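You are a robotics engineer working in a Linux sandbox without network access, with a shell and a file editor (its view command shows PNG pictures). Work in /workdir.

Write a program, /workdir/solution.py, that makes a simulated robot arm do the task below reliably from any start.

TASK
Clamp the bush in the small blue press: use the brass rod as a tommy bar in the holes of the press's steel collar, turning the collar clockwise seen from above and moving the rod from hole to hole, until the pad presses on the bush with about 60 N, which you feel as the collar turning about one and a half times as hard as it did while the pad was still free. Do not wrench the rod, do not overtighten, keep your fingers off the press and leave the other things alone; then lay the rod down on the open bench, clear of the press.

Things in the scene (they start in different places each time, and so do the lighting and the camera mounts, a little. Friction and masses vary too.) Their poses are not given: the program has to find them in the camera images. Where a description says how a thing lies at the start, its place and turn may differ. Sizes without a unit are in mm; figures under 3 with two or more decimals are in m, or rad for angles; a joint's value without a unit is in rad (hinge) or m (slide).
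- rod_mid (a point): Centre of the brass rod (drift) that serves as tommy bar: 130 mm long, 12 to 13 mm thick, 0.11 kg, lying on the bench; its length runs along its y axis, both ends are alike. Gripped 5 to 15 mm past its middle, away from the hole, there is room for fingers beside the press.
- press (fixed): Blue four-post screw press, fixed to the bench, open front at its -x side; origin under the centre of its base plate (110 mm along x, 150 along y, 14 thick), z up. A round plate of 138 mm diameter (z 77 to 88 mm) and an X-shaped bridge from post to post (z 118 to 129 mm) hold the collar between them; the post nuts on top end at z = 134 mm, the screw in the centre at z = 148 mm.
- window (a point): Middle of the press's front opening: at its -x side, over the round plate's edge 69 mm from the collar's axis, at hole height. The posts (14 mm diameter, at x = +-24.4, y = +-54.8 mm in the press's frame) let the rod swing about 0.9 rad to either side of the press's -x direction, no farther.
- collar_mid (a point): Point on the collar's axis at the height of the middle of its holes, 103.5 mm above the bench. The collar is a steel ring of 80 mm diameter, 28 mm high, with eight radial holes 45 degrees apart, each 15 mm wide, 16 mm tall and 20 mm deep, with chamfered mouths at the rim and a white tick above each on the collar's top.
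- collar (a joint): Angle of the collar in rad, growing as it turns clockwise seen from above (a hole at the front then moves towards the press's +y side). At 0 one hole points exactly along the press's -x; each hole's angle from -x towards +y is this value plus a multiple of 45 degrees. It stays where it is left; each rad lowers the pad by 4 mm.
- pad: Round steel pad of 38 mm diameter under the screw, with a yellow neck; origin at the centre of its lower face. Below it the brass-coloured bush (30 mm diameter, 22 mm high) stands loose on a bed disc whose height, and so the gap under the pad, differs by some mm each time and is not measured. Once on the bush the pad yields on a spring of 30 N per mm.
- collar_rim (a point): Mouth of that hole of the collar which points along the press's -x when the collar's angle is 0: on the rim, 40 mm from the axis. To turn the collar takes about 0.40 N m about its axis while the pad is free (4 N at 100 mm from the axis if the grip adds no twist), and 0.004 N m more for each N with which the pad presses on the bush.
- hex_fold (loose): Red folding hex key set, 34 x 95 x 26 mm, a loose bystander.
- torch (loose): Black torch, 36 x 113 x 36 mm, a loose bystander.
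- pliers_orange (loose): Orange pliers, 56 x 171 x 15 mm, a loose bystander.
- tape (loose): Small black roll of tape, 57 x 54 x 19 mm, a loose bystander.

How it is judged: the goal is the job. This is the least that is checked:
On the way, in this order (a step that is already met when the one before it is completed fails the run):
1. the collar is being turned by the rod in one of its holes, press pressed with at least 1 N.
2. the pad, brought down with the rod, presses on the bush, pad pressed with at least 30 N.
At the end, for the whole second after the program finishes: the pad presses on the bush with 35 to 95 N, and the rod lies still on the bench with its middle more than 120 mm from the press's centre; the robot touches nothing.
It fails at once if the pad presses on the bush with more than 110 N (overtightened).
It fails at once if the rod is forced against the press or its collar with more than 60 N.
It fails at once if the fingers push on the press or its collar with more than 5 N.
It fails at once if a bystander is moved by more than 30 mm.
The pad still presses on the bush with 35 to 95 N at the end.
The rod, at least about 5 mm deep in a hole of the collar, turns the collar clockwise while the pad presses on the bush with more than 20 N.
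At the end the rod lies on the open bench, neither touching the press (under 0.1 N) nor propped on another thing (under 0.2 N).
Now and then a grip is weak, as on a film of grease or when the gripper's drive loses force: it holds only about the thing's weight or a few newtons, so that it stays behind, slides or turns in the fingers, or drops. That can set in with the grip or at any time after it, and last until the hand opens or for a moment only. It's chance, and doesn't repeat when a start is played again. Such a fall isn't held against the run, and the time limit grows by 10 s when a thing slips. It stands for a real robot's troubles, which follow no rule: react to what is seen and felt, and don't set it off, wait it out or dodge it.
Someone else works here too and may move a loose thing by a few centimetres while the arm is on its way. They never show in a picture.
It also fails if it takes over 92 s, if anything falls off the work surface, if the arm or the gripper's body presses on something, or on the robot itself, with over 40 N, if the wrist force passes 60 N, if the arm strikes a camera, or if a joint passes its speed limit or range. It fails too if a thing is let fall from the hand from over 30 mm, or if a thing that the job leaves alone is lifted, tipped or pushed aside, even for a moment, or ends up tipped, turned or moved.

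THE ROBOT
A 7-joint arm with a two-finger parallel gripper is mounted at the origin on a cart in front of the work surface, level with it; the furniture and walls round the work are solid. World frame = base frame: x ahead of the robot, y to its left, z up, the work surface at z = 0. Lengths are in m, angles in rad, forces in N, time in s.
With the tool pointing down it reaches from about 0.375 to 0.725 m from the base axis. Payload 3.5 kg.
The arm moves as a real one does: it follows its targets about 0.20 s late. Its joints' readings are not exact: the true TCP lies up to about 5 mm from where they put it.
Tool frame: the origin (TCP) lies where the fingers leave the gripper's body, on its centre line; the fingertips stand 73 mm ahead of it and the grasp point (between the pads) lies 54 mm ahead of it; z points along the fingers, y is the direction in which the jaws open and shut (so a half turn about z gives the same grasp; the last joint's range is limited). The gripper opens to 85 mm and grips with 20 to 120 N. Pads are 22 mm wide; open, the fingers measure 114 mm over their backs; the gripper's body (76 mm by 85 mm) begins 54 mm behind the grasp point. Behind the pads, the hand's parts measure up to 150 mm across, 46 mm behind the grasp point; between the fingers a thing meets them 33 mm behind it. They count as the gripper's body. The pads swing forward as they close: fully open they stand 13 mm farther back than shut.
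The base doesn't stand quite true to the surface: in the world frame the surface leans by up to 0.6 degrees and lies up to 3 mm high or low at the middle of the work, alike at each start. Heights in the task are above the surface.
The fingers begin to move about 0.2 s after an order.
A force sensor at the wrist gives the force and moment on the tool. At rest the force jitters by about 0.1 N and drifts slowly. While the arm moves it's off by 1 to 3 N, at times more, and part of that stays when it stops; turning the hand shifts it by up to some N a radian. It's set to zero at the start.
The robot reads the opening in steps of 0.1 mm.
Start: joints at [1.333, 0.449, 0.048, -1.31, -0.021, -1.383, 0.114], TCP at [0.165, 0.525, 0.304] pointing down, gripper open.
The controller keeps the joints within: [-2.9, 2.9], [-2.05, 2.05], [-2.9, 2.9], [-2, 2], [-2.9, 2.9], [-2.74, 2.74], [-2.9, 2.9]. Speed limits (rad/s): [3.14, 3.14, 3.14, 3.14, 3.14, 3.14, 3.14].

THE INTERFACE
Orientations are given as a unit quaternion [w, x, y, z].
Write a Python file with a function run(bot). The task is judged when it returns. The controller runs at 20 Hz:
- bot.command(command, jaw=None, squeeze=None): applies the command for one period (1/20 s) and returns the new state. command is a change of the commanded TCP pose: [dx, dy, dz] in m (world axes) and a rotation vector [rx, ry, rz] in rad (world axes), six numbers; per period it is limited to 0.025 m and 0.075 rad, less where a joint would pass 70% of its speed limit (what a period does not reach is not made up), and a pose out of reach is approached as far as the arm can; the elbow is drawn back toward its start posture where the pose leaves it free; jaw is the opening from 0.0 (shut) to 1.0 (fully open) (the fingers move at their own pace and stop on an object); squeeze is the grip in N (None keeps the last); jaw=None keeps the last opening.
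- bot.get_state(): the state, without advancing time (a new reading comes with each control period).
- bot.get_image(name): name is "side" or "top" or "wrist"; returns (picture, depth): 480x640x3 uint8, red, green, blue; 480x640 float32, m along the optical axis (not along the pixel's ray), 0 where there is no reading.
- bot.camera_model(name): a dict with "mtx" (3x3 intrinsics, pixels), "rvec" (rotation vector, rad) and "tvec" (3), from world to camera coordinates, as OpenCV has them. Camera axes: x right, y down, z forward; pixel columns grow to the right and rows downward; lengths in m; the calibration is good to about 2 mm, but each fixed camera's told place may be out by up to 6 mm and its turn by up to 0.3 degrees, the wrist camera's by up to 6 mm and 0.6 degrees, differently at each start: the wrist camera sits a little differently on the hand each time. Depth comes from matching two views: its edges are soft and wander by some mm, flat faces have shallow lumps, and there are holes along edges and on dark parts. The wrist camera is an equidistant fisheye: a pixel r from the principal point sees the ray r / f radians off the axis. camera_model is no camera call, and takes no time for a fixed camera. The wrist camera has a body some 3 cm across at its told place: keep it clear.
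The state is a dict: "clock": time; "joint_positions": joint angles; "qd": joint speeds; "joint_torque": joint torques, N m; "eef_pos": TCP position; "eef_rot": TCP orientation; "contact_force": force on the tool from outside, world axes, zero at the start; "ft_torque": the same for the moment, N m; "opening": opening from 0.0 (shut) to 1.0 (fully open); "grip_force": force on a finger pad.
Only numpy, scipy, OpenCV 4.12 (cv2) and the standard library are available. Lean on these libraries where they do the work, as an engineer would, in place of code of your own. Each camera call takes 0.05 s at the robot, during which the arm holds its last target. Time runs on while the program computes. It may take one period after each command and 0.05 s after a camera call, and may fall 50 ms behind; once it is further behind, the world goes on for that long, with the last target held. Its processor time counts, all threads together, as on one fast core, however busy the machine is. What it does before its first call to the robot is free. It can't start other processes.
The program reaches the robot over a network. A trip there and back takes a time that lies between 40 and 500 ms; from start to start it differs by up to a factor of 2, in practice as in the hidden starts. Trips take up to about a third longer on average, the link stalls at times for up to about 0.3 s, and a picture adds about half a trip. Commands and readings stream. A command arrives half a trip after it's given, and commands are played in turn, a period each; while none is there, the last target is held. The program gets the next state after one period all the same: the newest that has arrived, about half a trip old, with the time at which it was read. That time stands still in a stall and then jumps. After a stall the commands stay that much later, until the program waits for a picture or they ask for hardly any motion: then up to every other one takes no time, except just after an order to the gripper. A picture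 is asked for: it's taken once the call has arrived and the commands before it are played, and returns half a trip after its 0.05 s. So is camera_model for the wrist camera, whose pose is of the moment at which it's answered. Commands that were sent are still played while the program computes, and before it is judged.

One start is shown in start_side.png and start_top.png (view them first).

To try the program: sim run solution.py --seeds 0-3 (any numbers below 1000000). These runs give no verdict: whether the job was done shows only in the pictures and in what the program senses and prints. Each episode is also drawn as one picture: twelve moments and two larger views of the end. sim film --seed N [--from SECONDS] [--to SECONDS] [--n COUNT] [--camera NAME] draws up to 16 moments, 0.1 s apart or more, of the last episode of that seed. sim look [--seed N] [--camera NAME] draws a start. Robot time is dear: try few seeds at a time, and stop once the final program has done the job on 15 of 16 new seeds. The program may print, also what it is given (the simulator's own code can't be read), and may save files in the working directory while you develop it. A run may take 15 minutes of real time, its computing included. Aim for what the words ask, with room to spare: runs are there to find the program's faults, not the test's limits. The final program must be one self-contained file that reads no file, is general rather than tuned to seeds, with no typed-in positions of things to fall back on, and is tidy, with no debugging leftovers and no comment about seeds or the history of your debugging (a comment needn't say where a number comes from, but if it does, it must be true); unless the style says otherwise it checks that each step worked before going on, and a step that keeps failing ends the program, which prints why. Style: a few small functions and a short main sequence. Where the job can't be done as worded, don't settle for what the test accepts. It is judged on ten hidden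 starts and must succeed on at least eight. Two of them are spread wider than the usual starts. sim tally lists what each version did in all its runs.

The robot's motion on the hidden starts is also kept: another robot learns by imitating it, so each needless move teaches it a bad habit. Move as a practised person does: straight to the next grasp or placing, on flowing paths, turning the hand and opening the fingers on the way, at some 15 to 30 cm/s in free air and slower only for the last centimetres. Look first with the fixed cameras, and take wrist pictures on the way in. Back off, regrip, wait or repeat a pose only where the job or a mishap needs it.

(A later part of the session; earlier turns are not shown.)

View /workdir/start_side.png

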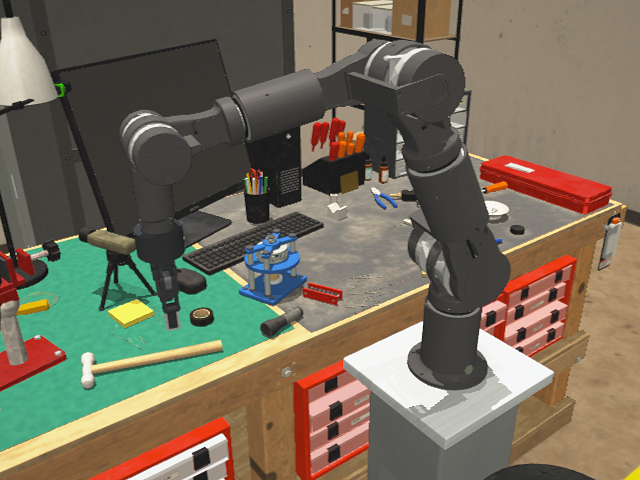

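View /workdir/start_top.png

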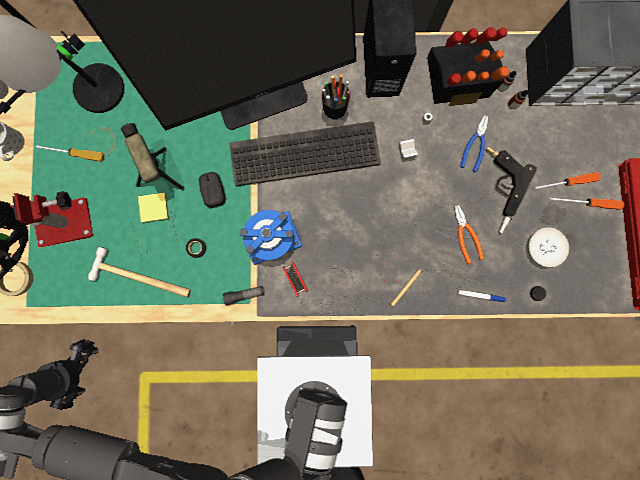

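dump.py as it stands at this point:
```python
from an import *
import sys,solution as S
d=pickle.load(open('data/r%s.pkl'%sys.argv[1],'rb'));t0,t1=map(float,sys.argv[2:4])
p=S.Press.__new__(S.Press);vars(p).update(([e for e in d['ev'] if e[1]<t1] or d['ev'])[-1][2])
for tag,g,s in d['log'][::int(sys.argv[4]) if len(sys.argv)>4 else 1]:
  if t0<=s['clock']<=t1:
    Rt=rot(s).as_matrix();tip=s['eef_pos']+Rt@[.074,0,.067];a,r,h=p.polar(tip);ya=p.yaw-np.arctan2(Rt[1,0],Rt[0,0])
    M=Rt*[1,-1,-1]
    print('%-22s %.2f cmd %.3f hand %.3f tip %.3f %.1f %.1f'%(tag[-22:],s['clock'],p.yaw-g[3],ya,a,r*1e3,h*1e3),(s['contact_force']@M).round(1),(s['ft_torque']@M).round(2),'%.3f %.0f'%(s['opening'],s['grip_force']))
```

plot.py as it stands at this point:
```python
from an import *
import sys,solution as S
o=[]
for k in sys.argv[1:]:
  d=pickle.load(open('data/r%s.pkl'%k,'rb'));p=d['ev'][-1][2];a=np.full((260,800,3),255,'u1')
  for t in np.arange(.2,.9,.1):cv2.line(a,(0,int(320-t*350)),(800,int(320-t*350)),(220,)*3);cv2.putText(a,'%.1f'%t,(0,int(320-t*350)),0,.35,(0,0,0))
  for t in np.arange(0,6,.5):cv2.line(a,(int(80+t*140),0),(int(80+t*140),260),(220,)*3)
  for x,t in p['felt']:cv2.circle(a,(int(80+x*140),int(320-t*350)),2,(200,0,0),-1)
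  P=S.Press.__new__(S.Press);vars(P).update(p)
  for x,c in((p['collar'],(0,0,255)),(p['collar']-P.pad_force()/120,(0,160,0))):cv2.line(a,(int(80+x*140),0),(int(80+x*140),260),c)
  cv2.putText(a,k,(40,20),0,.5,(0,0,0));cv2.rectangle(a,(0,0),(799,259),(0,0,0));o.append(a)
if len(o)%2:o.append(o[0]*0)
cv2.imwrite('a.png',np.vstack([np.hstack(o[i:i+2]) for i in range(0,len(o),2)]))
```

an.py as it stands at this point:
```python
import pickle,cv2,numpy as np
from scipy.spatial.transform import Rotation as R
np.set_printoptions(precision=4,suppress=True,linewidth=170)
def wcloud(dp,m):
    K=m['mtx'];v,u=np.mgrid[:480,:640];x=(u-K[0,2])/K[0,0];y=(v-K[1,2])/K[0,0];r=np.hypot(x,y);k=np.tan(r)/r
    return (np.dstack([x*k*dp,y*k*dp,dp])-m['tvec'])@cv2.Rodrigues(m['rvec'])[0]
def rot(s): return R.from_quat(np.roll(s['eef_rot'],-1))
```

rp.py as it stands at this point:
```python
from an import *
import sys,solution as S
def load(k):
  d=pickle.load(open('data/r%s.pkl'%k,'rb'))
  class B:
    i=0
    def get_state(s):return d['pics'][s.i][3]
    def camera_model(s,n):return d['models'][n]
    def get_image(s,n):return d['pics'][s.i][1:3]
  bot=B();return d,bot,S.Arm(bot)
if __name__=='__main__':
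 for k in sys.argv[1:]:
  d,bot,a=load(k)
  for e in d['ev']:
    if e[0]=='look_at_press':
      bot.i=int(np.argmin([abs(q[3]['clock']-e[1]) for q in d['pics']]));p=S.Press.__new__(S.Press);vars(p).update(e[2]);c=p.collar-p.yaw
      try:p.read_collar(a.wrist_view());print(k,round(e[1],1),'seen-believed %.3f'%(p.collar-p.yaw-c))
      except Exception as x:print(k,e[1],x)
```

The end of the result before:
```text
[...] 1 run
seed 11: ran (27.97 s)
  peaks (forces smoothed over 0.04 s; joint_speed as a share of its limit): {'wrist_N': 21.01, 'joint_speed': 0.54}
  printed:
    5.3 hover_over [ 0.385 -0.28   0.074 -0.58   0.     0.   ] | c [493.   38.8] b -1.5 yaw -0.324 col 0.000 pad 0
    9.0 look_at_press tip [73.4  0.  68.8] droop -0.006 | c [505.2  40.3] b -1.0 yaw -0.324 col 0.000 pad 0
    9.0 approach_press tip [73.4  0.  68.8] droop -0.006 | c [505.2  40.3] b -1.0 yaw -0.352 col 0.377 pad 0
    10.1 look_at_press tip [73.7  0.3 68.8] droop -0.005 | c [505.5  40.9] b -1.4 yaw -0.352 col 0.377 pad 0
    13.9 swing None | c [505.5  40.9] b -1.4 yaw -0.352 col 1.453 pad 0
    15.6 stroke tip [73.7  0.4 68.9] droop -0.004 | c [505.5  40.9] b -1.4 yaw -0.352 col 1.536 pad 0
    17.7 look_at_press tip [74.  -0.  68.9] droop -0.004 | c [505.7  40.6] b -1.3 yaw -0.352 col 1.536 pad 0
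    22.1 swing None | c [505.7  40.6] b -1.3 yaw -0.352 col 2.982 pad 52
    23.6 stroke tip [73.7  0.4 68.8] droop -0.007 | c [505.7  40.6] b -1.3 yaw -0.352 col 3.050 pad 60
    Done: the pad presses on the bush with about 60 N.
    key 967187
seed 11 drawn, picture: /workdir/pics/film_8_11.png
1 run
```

```bash
cd /workdir; python3 dump.py 798348 6.0 10.7 2; echo; python3 dump.py 798348 19.8 22.7 3; echo; python3 dump.py 948348 12.0 14.9 2; echo; python3 dump.py 408277 12.3 13.4; python3 plot.py 798348 948348 408277 967187
python3 -c "
from an import *
for k in '798348 948348 408277 967187'.split():
  d=pickle.load(open('data/r%s.pkl'%k,'rb'));q=np.array([l[2]['joint_positions'] for l in d['log']]);print(q.min(0),q.max(0))"
```

View /workdir/a.png

```text
tighten/pick_up/move   6.06 cmd 0.432 hand 0.432 tip -1.441 130.1 21.3 [-1.6  0.1 -0.4] [-0.17 -0.02 -0.01] 0.380 0
n/pick_up/close_on_rod 6.17 cmd 0.432 hand 0.432 tip -1.441 130.2 17.7 [-0.4  0.1  0.4] [-0.19 -0.01 -0.02] 0.380 0
n/pick_up/close_on_rod 6.27 cmd 0.432 hand 0.433 tip -1.442 130.0 16.2 [-0.5  0.1  0.6] [-0.18 -0.01 -0.01] 0.380 0
n/pick_up/close_on_rod 6.37 cmd 0.432 hand 0.433 tip -1.442 130.1 15.5 [-0.2  0.2  0.4] [-0.18 -0.01  0.  ] 0.311 0
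n/pick_up/close_on_rod 6.47 cmd 0.432 hand 0.433 tip -1.441 130.2 15.1 [-0.9  1.7 13.3] [0.06 0.03 0.  ] 0.141 40
f/approach_press/move  6.56 cmd 0.432 hand 0.433 tip -1.440 130.3 15.3 [-0.2  4.6 20.3] [ 0.62 -0.02 -0.02] 0.101 117
f/approach_press/move  6.67 cmd 0.432 hand 0.433 tip -1.440 130.3 15.2 [-0.3  3.3 15.8] [ 0.42 -0.   -0.  ] 0.101 117
f/approach_press/move  6.77 cmd 0.431 hand 0.433 tip -1.440 130.3 15.4 [-0.6  1.2  4.4] [ 0.14 -0.04 -0.01] 0.099 116
f/approach_press/move  6.87 cmd 0.413 hand 0.437 tip -1.437 131.9 18.5 [ 0.5 -0.4 -1.1] [-0.25 -0.07  0.  ] 0.133 43
tighten/let_go/settle  6.96 cmd 0.413 hand 0.435 tip -1.422 132.0 27.0 [-0.4 -0.5 -1.3] [-0.26  0.01 -0.01] 0.135 38
tighten/let_go/settle  7.07 cmd 0.413 hand 0.424 tip -1.432 129.8 42.5 [ 0.6 -0.8 -0.5] [-0.21 -0.04 -0.01] 0.135 36
tighten/let_go/settle  7.17 cmd 0.413 hand 0.415 tip -1.432 127.0 50.4 [-0.1  2.  -1.6] [-0.07  0.01 -0.  ] 0.137 36
let_go/lay_down/move   7.57 cmd 0.413 hand 0.413 tip -1.430 128.2 55.9 [-0.7 -0.1 -0.7] [-0.22 -0.01 -0.01] 0.137 36
let_go/lay_down/move   7.67 cmd 0.413 hand 0.413 tip -1.431 128.5 56.0 [-0.7  0.1 -1.2] [-0.21 -0.01 -0.02] 0.137 36
let_go/lay_down/move   7.77 cmd 0.413 hand 0.413 tip -1.425 131.3 55.9 [-0.7 -0.3 -1.5] [-0.13  0.01 -0.01] 0.137 36
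let_go/lay_down/move   7.87 cmd 0.413 hand 0.416 tip -1.403 143.2 56.3 [ 0.3 -1.5  0.2] [-0.18 -0.01 -0.  ] 0.137 36
let_go/lay_down/move   7.97 cmd 0.413 hand 0.415 tip -1.374 159.6 54.4 [-1.  -0.8  0. ] [-0.14 -0.01 -0.01] 0.137 36
let_go/lay_down/move   8.06 cmd 0.413 hand 0.413 tip -1.355 172.5 50.5 [0.7 0.1 0.3] [-0.13 -0.03 -0.  ] 0.137 36
let_go/lay_down/move   8.17 cmd 0.413 hand 0.410 tip -1.343 180.6 42.0 [ 0.   0.1 -0.5] [-0.03 -0.01 -0.01] 0.137 36
let_go/lay_down/move   8.27 cmd 0.413 hand 0.411 tip -1.334 185.8 33.7 [ 0.1  0.  -0. ] [-0.05 -0.01  0.  ] 0.137 36
let_go/lay_down/move   8.37 cmd 0.413 hand 0.412 tip -1.329 188.4 27.8 [ 0.2  0.1 -1.3] [-0.02 -0.01 -0.  ] 0.137 36
let_go/lay_down/move   8.47 cmd 0.413 hand 0.412 tip -1.326 189.7 23.6 [-0.  -0.4 -0.9] [-0.03 -0.02 -0.01] 0.137 36
let_go/lay_down/move   8.56 cmd 0.413 hand 0.412 tip -1.325 189.7 20.5 [-0.6  0.2 -1.5] [-0.01 -0.01 -0.01] 0.137 36
let_go/lay_down/open   8.67 cmd 0.413 hand 0.411 tip -1.324 189.7 18.1 [-0.4  0.  -0.6] [-0.01 -0.01 -0.01] 0.137 36
let_go/lay_down/open   8.76 cmd 0.413 hand 0.412 tip -1.324 189.8 17.1 [-0.5 -0.1 -0.4] [-0.01 -0.01 -0.  ] 0.137 36
let_go/lay_down/open   8.87 cmd 0.413 hand 0.412 tip -1.324 189.8 16.6 [0.2 0.2 0.7] [-0.02 -0.02  0.  ] 0.220 0
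tighten/let_go/open    8.97 cmd 0.413 hand 0.412 tip -1.324 189.9 16.2 [ 0.1 -0.1  0.5] [-0.01 -0.01  0.  ] 0.374 0
tighten/let_go/move    9.07 cmd 0.413 hand 0.412 tip -1.323 189.9 15.8 [0.  0.2 0.5] [-0.02 -0.01 -0.  ] 0.380 0
tighten/let_go/move    9.17 cmd 0.413 hand 0.412 tip -1.322 190.0 15.6 [-0.1 -0.   0.3] [-0.03 -0.02  0.  ] 0.380 0
tighten/let_go/move    9.27 cmd 0.413 hand 0.412 tip -1.318 190.3 18.2 [ 0.3 -0.  -0.8] [-0.01 -0.04 -0.01] 0.380 0
tighten/let_go/move    9.37 cmd 0.413 hand 0.413 tip -1.313 190.6 28.0 [-0.2  0.1 -0.2] [-0.01 -0.01 -0.01] 0.380 0
tighten/let_go/move    9.47 cmd 0.413 hand 0.415 tip -1.319 191.6 44.2 [-0.6 -0.2  0.5] [-0.04 -0.03  0.  ] 0.380 0
tighten/let_go/move    9.57 cmd 0.413 hand 0.414 tip -1.321 191.2 58.9 [-0.  -0.4 -0.9] [-0.01 -0.02  0.  ] 0.380 0
hten/search_rod/settle 9.67 cmd 0.413 hand 0.413 tip -1.322 190.4 68.2 [-0.9 -0.1  0.7] [-0.01 -0.03 -0.01] 0.380 0
hten/search_rod/settle 9.77 cmd 0.413 hand 0.411 tip -1.322 189.4 72.7 [-0.3 -0.6 -0.1] [-0.01 -0.02 -0.  ] 0.380 0
hten/search_rod/settle 9.87 cmd 0.413 hand 0.412 tip -1.321 190.3 74.7 [-0.5 -0.2  0.1] [-0.01 -0.02 -0.01] 0.380 0
f/hover_over/move      10.08 cmd 0.413 hand 0.412 tip -1.323 190.0 75.9 [-0.5  0.   0.2] [-0.01 -0.03 -0.01] 0.380 0
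f/hover_over/move      10.18 cmd 0.412 hand 0.412 tip -1.325 189.8 76.2 [-0.4 -0.2  0.2] [-0.01 -0.02 -0.01] 0.380 0
f/hover_over/move      10.28 cmd 0.411 hand 0.411 tip -1.329 189.5 76.2 [-0.6  0.3  0.5] [ 0.   -0.04 -0.01] 0.380 0
f/hover_over/move      10.38 cmd 0.411 hand 0.411 tip -1.328 189.4 74.9 [ 0.  -0.1  0.2] [-0.   -0.03 -0.01] 0.380 0
f/hover_over/settle    10.48 cmd 0.411 hand 0.410 tip -1.327 189.3 73.5 [-0.7 -0.4  0.3] [-0.01 -0.02 -0.01] 0.380 0
f/hover_over/settle    10.59 cmd 0.411 hand 0.410 tip -1.327 189.3 72.7 [-0.4 -0.4  0.1] [-0.   -0.02 -0.01] 0.380 0

stroke/line_up/move    19.83 cmd 0.765 hand 0.765 tip 0.752 47.8 104.8 [-0.2 -0.1 -0.6] [-0.   -0.02 -0.02] 0.108 119
stroke/line_up/move    19.98 cmd 0.671 hand 0.761 tip 0.748 48.8 104.7 [-0.4  0.6 -1.1] [ 0.05  0.01 -0.  ] 0.108 119
stroke/line_up/move    20.12 cmd 0.487 hand 0.710 tip 0.699 48.5 104.6 [0.2 0.9 0.5] [ 0.03 -0.   -0.01] 0.108 119
stroke/line_up/move    20.27 cmd 0.300 hand 0.580 tip 0.566 47.6 104.7 [ 0.5  0.2 -1.2] [ 0.01 -0.01 -0.01] 0.108 119
stroke/line_up/move    20.43 cmd 0.112 hand 0.404 tip 0.388 47.0 104.9 [-0.8  0.6 -0.6] [-0.02 -0.   -0.01] 0.108 119
stroke/line_up/move    20.58 cmd -0.075 hand 0.221 tip 0.206 46.7 105.0 [-0.2  0.7 -1.5] [ 0.01  0.01 -0.01] 0.108 119
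stroke/line_up/move    20.73 cmd -0.263 hand 0.035 tip 0.019 46.6 105.0 [ 0.2  0.4 -0.1] [-0.01  0.01 -0.  ] 0.108 119
stroke/line_up/move    20.88 cmd -0.450 hand -0.142 tip -0.156 46.6 105.0 [-1.6 -0.8 -0.5] [-0.01  0.    0.01] 0.108 119
stroke/line_up/move    21.03 cmd -0.638 hand -0.340 tip -0.347 47.9 105.0 [-0.3  0.6  0.3] [-0.02  0.01 -0.  ] 0.108 119
stroke/line_up/move    21.18 cmd -0.781 hand -0.527 tip -0.520 48.7 105.6 [-2.  -0.3 -1.6] [-0.02  0.01 -0.01] 0.108 119
stroke/line_up/move    21.33 cmd -0.803 hand -0.683 tip -0.736 49.7 105.9 [-1.  -0.7 -2.1] [-0.11  0.06 -0.  ] 0.108 119
f/look_at_press/settle 21.48 cmd -0.803 hand -0.766 tip -0.808 50.2 105.9 [ 0.5  0.4 -1.2] [-0.03 -0.01  0.  ] 0.108 119
f/look_at_press/settle 21.63 cmd -0.803 hand -0.795 tip -0.818 49.7 105.7 [-0.4  0.9 -1.2] [-0.01 -0.02  0.  ] 0.108 119
f/look_at_press/settle 21.78 cmd -0.803 hand -0.802 tip -0.825 49.7 105.3 [-0.4  0.1 -0.6] [-0.02  0.01 -0.  ] 0.108 119
f/look_at_press/settle 21.93 cmd -0.803 hand -0.803 tip -0.828 49.7 105.0 [-0.3  0.1 -1. ] [-0.01  0.   -0.01] 0.108 119
f/look_at_press/settle 22.08 cmd -0.803 hand -0.804 tip -0.825 49.5 104.9 [-0.3 -0.  -1.1] [-0.01 -0.   -0.  ] 0.108 119
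f/look_at_press/settle 22.23 cmd -0.803 hand -0.804 tip -0.824 49.4 104.8 [-0.5 -0.  -1.1] [-0.01  0.01 -0.01] 0.108 119
f/look_at_press/settle 22.38 cmd -0.803 hand -0.804 tip -0.823 49.4 104.8 [-0.4  0.2 -0.7] [-0.01 -0.   -0.01] 0.108 119
f/look_at_press/settle 22.53 cmd -0.803 hand -0.804 tip -0.824 49.4 104.8 [-0.3  0.1 -0.8] [-0.01  0.   -0.01] 0.108 119

stroke/f/swing         12.06 cmd 0.624 hand 0.492 tip 0.513 23.7 106.5 [ -0.2 -11.5   1.7] [-2.02  0.17 -0.59] 0.108 119
stroke/f/swing         12.16 cmd 0.679 hand 0.547 tip 0.558 23.6 106.4 [ -0.9 -10.2   0. ] [-1.94  0.32 -0.56] 0.108 119
stroke/f/swing         12.26 cmd 0.733 hand 0.604 tip 0.578 23.1 106.4 [-2.6 -9.8 -1.4] [-2.03  0.41 -0.56] 0.108 118
stroke/f/swing         12.36 cmd 0.781 hand 0.659 tip 0.630 22.8 106.4 [ -0.2 -11.1  -1.4] [-1.97  0.39 -0.58] 0.108 119
stroke/f/swing         12.46 cmd 0.819 hand 0.712 tip 0.694 22.8 106.3 [ -1.1 -11.1  -1. ] [-2.05  0.46 -0.61] 0.108 119
stroke/f/swing         12.56 cmd 0.843 hand 0.760 tip 0.778 22.8 106.4 [ -0.8 -11.4  -0.1] [-2.07  0.06 -0.63] 0.108 119
f/stroke/settle        12.65 cmd 0.843 hand 0.796 tip 0.835 22.9 106.4 [  0.7 -11.9  -0.6] [-2.06 -0.01 -0.63] 0.108 119
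f/stroke/settle        12.75 cmd 0.843 hand 0.822 tip 0.869 22.9 106.3 [  0.3 -10.1   0.6] [-2.01 -0.02 -0.63] 0.108 119
f/stroke/settle        12.86 cmd 0.843 hand 0.836 tip 0.872 23.0 105.3 [ 0.8 -9.7  1.1] [-2.02 -0.11 -0.6 ] 0.108 119
f/stroke/settle        12.96 cmd 0.843 hand 0.841 tip 0.894 22.9 105.5 [  0.3 -10.7   0.5] [-2.05 -0.06 -0.62] 0.108 119
f/stroke/settle        13.06 cmd 0.843 hand 0.843 tip 0.921 22.9 105.8 [  0.6 -10.8  -0.4] [-2.07  0.03 -0.65] 0.108 119
f/stroke/settle        13.16 cmd 0.843 hand 0.844 tip 0.924 22.9 105.8 [  0.5 -11.3  -0.5] [-2.02  0.06 -0.62] 0.108 119
f/stroke/settle        13.26 cmd 0.843 hand 0.844 tip 0.924 22.9 105.8 [  0.5 -11.   -0.4] [-2.09  0.06 -0.64] 0.108 119
f/stroke/settle        13.35 cmd 0.843 hand 0.844 tip 0.925 22.9 105.8 [  0.3 -11.5  -0.6] [-2.05  0.07 -0.63] 0.108 119
f/stroke/settle        13.45 cmd 0.843 hand 0.845 tip 0.924 22.9 105.8 [  0.4 -11.4  -0.3] [-2.04  0.09 -0.61] 0.108 119
f/stroke/settle        13.56 cmd 0.843 hand 0.845 tip 0.925 22.9 105.8 [  0.5 -11.1  -0.1] [-2.08  0.07 -0.65] 0.108 119
f/stroke/settle        13.65 cmd 0.843 hand 0.845 tip 0.925 22.9 105.8 [  0.2 -11.5  -0.4] [-2.04  0.09 -0.64] 0.108 119
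f/stroke/settle        13.75 cmd 0.843 hand 0.845 tip 0.925 22.9 105.8 [  0.3 -11.4  -0.5] [-2.02  0.09 -0.62] 0.108 119
stroke/withdraw/move   13.86 cmd 0.842 hand 0.845 tip 0.926 22.9 105.8 [  0.2 -11.1  -0.4] [-2.07  0.07 -0.65] 0.108 119
stroke/withdraw/move   13.96 cmd 0.834 hand 0.844 tip 0.926 22.9 105.8 [  0.1 -11.4  -0.5] [-2.    0.08 -0.63] 0.108 119
stroke/withdraw/move   14.06 cmd 0.821 hand 0.842 tip 0.920 22.9 105.8 [  0.  -10.   -0.7] [-1.74  0.08 -0.54] 0.108 119
stroke/withdraw/move   14.16 cmd 0.811 hand 0.835 tip 0.904 22.9 105.9 [ 1.5 -6.  -1.1] [-1.21 -0.15 -0.38] 0.108 118
stroke/withdraw/move   14.26 cmd 0.809 hand 0.827 tip 0.882 24.1 105.8 [ 0.6 -2.9 -0.3] [-0.58 -0.12 -0.2 ] 0.108 118
stroke/withdraw/move   14.36 cmd 0.809 hand 0.817 tip 0.861 26.3 106.1 [ 0.3  0.  -0.5] [-0.11  0.02 -0.03] 0.108 118
stroke/withdraw/move   14.46 cmd 0.809 hand 0.810 tip 0.847 30.4 106.5 [ 0.5  1.  -1.1] [-0.04  0.01  0.01] 0.108 118
stroke/withdraw/move   14.56 cmd 0.809 hand 0.809 tip 0.840 36.8 106.8 [ 0.8 -0.2 -1.5] [-0.    0.05  0.03] 0.108 118
stroke/withdraw/settle 14.66 cmd 0.809 hand 0.806 tip 0.833 43.7 106.8 [ 0.5  0.3 -0.6] [-0.03  0.03  0.  ] 0.108 118

stroke/f/swing         12.32 cmd -0.512 hand -0.548 tip -0.561 25.4 103.1 [-0.5 -0.3 -1.4] [0.   0.   0.02] 0.109 119
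stroke/f/swing         12.38 cmd -0.493 hand -0.543 tip -0.554 25.0 103.2 [-0.4 -0.5 -1.2] [-0.01  0.01  0.01] 0.109 119
stroke/f/swing         12.43 cmd -0.471 hand -0.535 tip -0.542 24.6 103.2 [-0.1 -0.1 -0.1] [-0.05 -0.02 -0.01] 0.109 119
stroke/f/swing         12.47 cmd -0.445 hand -0.524 tip -0.515 24.5 102.6 [-1.   0.3 -0.7] [-0.16 -0.01 -0.04] 0.109 119
stroke/f/swing         12.53 cmd -0.417 hand -0.508 tip -0.502 24.6 102.4 [-0.1 -4.4 -0.8] [-0.91 -0.06 -0.28] 0.111 119
stroke/f/swing         12.57 cmd -0.390 hand -0.495 tip -0.504 24.9 102.6 [ 0.9 -5.1 -0.2] [-1.03 -0.16 -0.33] 0.111 119
stroke/f/swing         12.62 cmd -0.362 hand -0.473 tip -0.507 25.6 102.9 [ 1.4 -7.8 -1.2] [-1.35 -0.17 -0.45] 0.111 119
stroke/f/swing         12.67 cmd -0.335 hand -0.453 tip -0.512 26.1 103.1 [ 1.3 -7.5 -1.4] [-1.38 -0.22 -0.44] 0.111 119
stroke/f/swing         12.72 cmd -0.307 hand -0.422 tip -0.517 27.1 103.3 [ 0.7 -9.  -0.2] [-1.61 -0.09 -0.52] 0.111 119
stroke/f/swing         12.77 cmd -0.280 hand -0.401 tip -0.514 27.3 103.4 [  0.4 -10.5  -1.6] [-1.97 -0.03 -0.65] 0.111 119
stroke/f/swing         12.82 cmd -0.252 hand -0.370 tip -0.505 27.4 103.5 [  0.3 -10.9  -2.5] [-2.05 -0.03 -0.67] 0.109 119
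stroke/f/swing         12.88 cmd -0.225 hand -0.343 tip -0.481 27.4 103.5 [-0.8 -9.8 -2.3] [-1.98  0.03 -0.65] 0.109 119
stroke/f/swing         12.92 cmd -0.197 hand -0.321 tip -0.461 27.4 103.4 [ -0.4 -10.5  -2. ] [-1.96  0.08 -0.63] 0.109 119
stroke/f/swing         12.97 cmd -0.170 hand -0.293 tip -0.438 27.5 103.4 [ -0.5 -10.4  -1.6] [-1.96  0.16 -0.64] 0.111 119
stroke/f/swing         13.02 cmd -0.142 hand -0.266 tip -0.416 27.5 103.3 [ -1.6 -10.9  -1.7] [-1.96  0.23 -0.62] 0.111 119
stroke/f/swing         13.07 cmd -0.115 hand -0.238 tip -0.393 27.5 103.3 [ -2.6 -10.2  -2.2] [-1.91  0.3  -0.62] 0.111 119
stroke/f/swing         13.12 cmd -0.087 hand -0.206 tip -0.366 27.5 103.2 [ -3.  -10.5  -1.8] [-1.89  0.41 -0.57] 0.111 119
stroke/f/swing         13.18 cmd -0.060 hand -0.179 tip -0.343 27.5 103.2 [ -2.6 -10.   -1.2] [-1.88  0.47 -0.57] 0.111 119
stroke/f/swing         13.22 cmd -0.032 hand -0.151 tip -0.320 27.5 103.1 [ -3.7 -10.   -0.7] [-1.86  0.55 -0.55] 0.111 119
f/stroke/settle        13.28 cmd -0.032 hand -0.124 tip -0.296 27.5 103.1 [-4.4 -9.6 -0.1] [-1.87  0.59 -0.57] 0.111 119
f/stroke/settle        13.32 cmd -0.032 hand -0.097 tip -0.269 27.5 103.0 [-3.3 -9.7  0.7] [-1.89  0.56 -0.57] 0.111 119
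f/stroke/settle        13.38 cmd -0.032 hand -0.075 tip -0.239 27.4 103.0 [-3.6 -9.1 -0.5] [-1.84  0.51 -0.55] 0.111 119
[-0.401   0.2015 -0.5597 -1.9664 -0.0504 -1.3833 -0.703 ] [ 1.3339  0.6106  0.0885 -1.3124  0.541  -0.6788  1.1285]
[-0.225   0.1788 -0.5864 -1.9738 -0.0175 -1.3833 -1.9923] [ 1.332   0.6237  0.0505 -1.3124  0.32   -0.6757  0.9665]
[-0.6005  0.193  -0.5871 -1.9709 -0.0573 -1.3833 -0.7839] [ 1.3356  0.7362  0.1296 -1.3124  0.3659 -0.6648  0.2643]
[-0.335   0.1144 -0.5392 -1.9932 -0.0175 -1.3833 -0.4121] [ 1.3354  0.6456  0.0505 -1.3124  0.34   -0.7542  1.5916]
```

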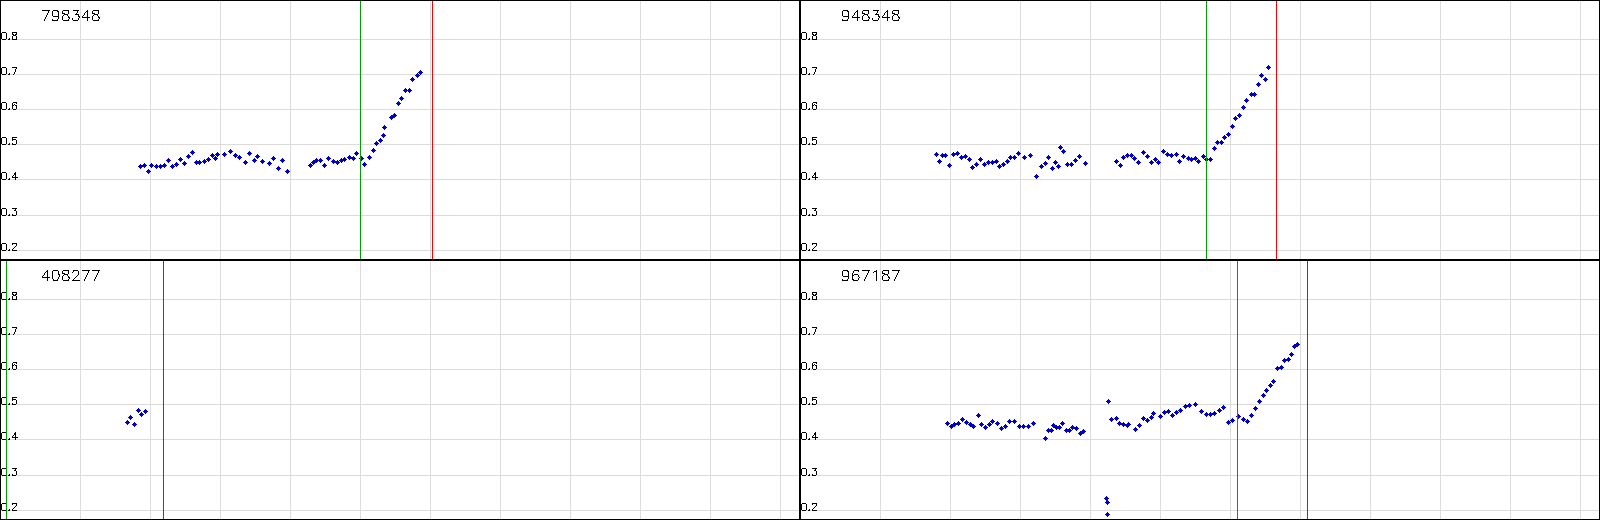

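```bash
cd /workdir; python3 dump.py 967187 13.7 15.6 2; python3 dump.py 967187 17.7 19.9 2;python3 -c "
from rp import *
o=[]
for k,ii in(('967187',(4,5,6,7)),('948348',(4,5,6,7)),('798348',(7,8,9,10))):
  d,b,a=load(k);o.append(np.hstack([cv2.resize(d['pics'][i][1][60:170,250:380,::-1],None,fx=3.5,fy=3.5,interpolation=2) for i in ii]))
cv2.imwrite('b.png',np.vstack(o))"
```

View /workdir/b.png

```text
stroke/f/swing         13.70 cmd 0.811 hand 0.670 tip 0.673 22.9 104.2 [  0.7 -11.8   1.5] [-2.07 -0.36 -0.66] 0.108 119
stroke/f/swing         13.81 cmd 0.831 hand 0.723 tip 0.727 22.9 104.2 [  0.6 -12.    2. ] [-2.05 -0.48 -0.66] 0.108 119
f/stroke/settle        13.90 cmd 0.837 hand 0.763 tip 0.766 23.0 104.1 [  2.1 -10.3   1.2] [-2.03 -0.54 -0.65] 0.108 119
f/stroke/settle        14.01 cmd 0.837 hand 0.800 tip 0.802 23.4 104.0 [  1.4 -10.7   2.8] [-2.   -0.57 -0.66] 0.108 119
f/stroke/settle        14.11 cmd 0.837 hand 0.823 tip 0.824 23.5 104.0 [  1.4 -11.3   2.2] [-1.98 -0.59 -0.65] 0.108 119
stroke/withdraw/move   14.21 cmd 0.835 hand 0.834 tip 0.833 23.5 103.8 [  1.4 -11.3   3.4] [-1.97 -0.58 -0.65] 0.108 119
stroke/withdraw/move   14.31 cmd 0.818 hand 0.839 tip 0.838 23.5 103.1 [  0.4 -11.2   6.2] [-1.99 -0.62 -0.64] 0.108 120
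stroke/withdraw/move   14.41 cmd 0.793 hand 0.841 tip 0.861 23.5 103.3 [  1.2 -11.6   5.7] [-2.11 -0.69 -0.7 ] 0.108 120
stroke/withdraw/move   14.51 cmd 0.768 hand 0.837 tip 0.871 23.5 103.7 [ 2.4 -9.1  3.9] [-1.7  -0.67 -0.57] 0.108 119
stroke/withdraw/move   14.61 cmd 0.752 hand 0.822 tip 0.862 23.6 103.8 [ 0.7 -5.9  3.2] [-1.15 -0.54 -0.39] 0.108 119
stroke/withdraw/move   14.71 cmd 0.750 hand 0.801 tip 0.849 24.0 104.0 [-0.3 -3.   2.6] [-0.57 -0.37 -0.25] 0.108 119
stroke/withdraw/move   14.81 cmd 0.750 hand 0.778 tip 0.828 24.9 104.2 [-0.4 -0.6  0.8] [-0.16 -0.2  -0.08] 0.108 119
stroke/withdraw/move   14.91 cmd 0.750 hand 0.763 tip 0.810 27.7 104.5 [-0.4  0.2 -0.7] [-0.03 -0.07  0.  ] 0.108 119
stroke/withdraw/move   15.01 cmd 0.750 hand 0.755 tip 0.805 32.8 104.6 [ 0.1 -0.4 -0.6] [-0.01 -0.02 -0.  ] 0.108 119
stroke/withdraw/settle 15.11 cmd 0.750 hand 0.752 tip 0.778 39.7 104.7 [ 0.   0.2 -0.8] [ 0.    0.02 -0.  ] 0.108 119
stroke/withdraw/settle 15.11 cmd 0.750 hand 0.752 tip 0.778 39.7 104.7 [ 0.   0.2 -0.8] [ 0.    0.02 -0.  ] 0.108 119
stroke/withdraw/settle 15.31 cmd 0.750 hand 0.746 tip 0.775 49.9 104.8 [-0.2  0.3 -0.7] [-0.01 -0.02  0.01] 0.108 119
f/stroke/insert        17.82 cmd -0.820 hand -0.821 tip -0.795 49.3 105.0 [ 0.3  0.  -1.2] [-0.01  0.02 -0.  ] 0.108 119
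f/stroke/insert        17.93 cmd -0.820 hand -0.822 tip -0.795 49.1 104.9 [-0.   0.2 -0.7] [ 0.01  0.03 -0.  ] 0.108 119
f/stroke/insert        18.02 cmd -0.820 hand -0.822 tip -0.798 47.5 105.0 [-0.2 -0.4 -1.2] [ 0.    0.04 -0.  ] 0.108 119
f/stroke/insert        18.12 cmd -0.820 hand -0.822 tip -0.806 44.9 105.1 [-0.7  0.1 -1.3] [-0.01  0.01 -0.01] 0.108 119
f/stroke/insert        18.23 cmd -0.820 hand -0.822 tip -0.813 42.5 105.2 [-0.  -0.2 -1.8] [-0.    0.01 -0.01] 0.108 119
f/stroke/insert        18.32 cmd -0.820 hand -0.822 tip -0.810 41.0 105.0 [-0.4  0.  -1.1] [-0.    0.03  0.01] 0.108 119
f/stroke/insert        18.43 cmd -0.820 hand -0.822 tip -0.799 40.2 104.6 [-3.5  2.  -1. ] [0.32 0.56 0.12] 0.108 119
f/stroke/insert        18.52 cmd -0.820 hand -0.825 tip -0.769 37.5 104.7 [-1.1  0.5 -1.2] [0.18 0.06 0.06] 0.108 119
f/stroke/insert        18.54 cmd -0.820 hand -0.825 tip -0.760 36.7 104.8 [-0.5 -0.7 -0.1] [-0.02  0.01 -0.  ] 0.108 119
f/stroke/insert        18.73 cmd -0.820 hand -0.826 tip -0.768 31.9 105.1 [-0.6  3.7 -0.8] [0.65 0.1  0.24] 0.108 119
f/stroke/insert        18.82 cmd -0.820 hand -0.825 tip -0.773 30.6 105.0 [-0.8  5.3 -0.5] [0.96 0.15 0.35] 0.108 119
stroke/f/swing         18.93 cmd -0.817 hand -0.824 tip -0.773 29.0 105.0 [-1.4  5.9 -0.6] [1.07 0.21 0.37] 0.108 119
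stroke/f/swing         19.02 cmd -0.798 hand -0.824 tip -0.769 26.8 104.9 [-1.6  6.6 -1. ] [1.12 0.21 0.36] 0.108 119
stroke/f/swing         19.12 cmd -0.764 hand -0.823 tip -0.767 25.2 104.9 [-1.7  6.6 -0.7] [1.22 0.2  0.37] 0.108 119
stroke/f/swing         19.23 cmd -0.715 hand -0.815 tip -0.756 24.5 104.9 [-0.7  4.1 -1. ] [0.82 0.15 0.26] 0.108 119
stroke/f/swing         19.32 cmd -0.660 hand -0.798 tip -0.724 23.5 105.0 [ 0.2  0.4 -0.7] [0.01 0.01 0.  ] 0.108 119
stroke/f/swing         19.43 cmd -0.605 hand -0.765 tip -0.746 22.6 105.2 [ 0.3  0.5 -1.4] [ 0.01 -0.   -0.  ] 0.108 119
stroke/f/swing         19.52 cmd -0.550 hand -0.720 tip -0.676 22.1 105.1 [-1.3 -1.8 -0.8] [-0.35  0.08 -0.13] 0.108 119
stroke/f/swing         19.62 cmd -0.495 hand -0.673 tip -0.695 22.1 105.4 [-1.2 -4.2 -1.4] [-0.74  0.18 -0.22] 0.108 119
stroke/f/swing         19.73 cmd -0.440 hand -0.618 tip -0.729 22.3 105.7 [-0.6 -5.  -1.9] [-0.81  0.13 -0.21] 0.108 119
stroke/f/swing         19.82 cmd -0.385 hand -0.563 tip -0.704 22.5 105.9 [-0.4 -7.8 -4. ] [-1.24  0.17 -0.21] 0.108 118
```

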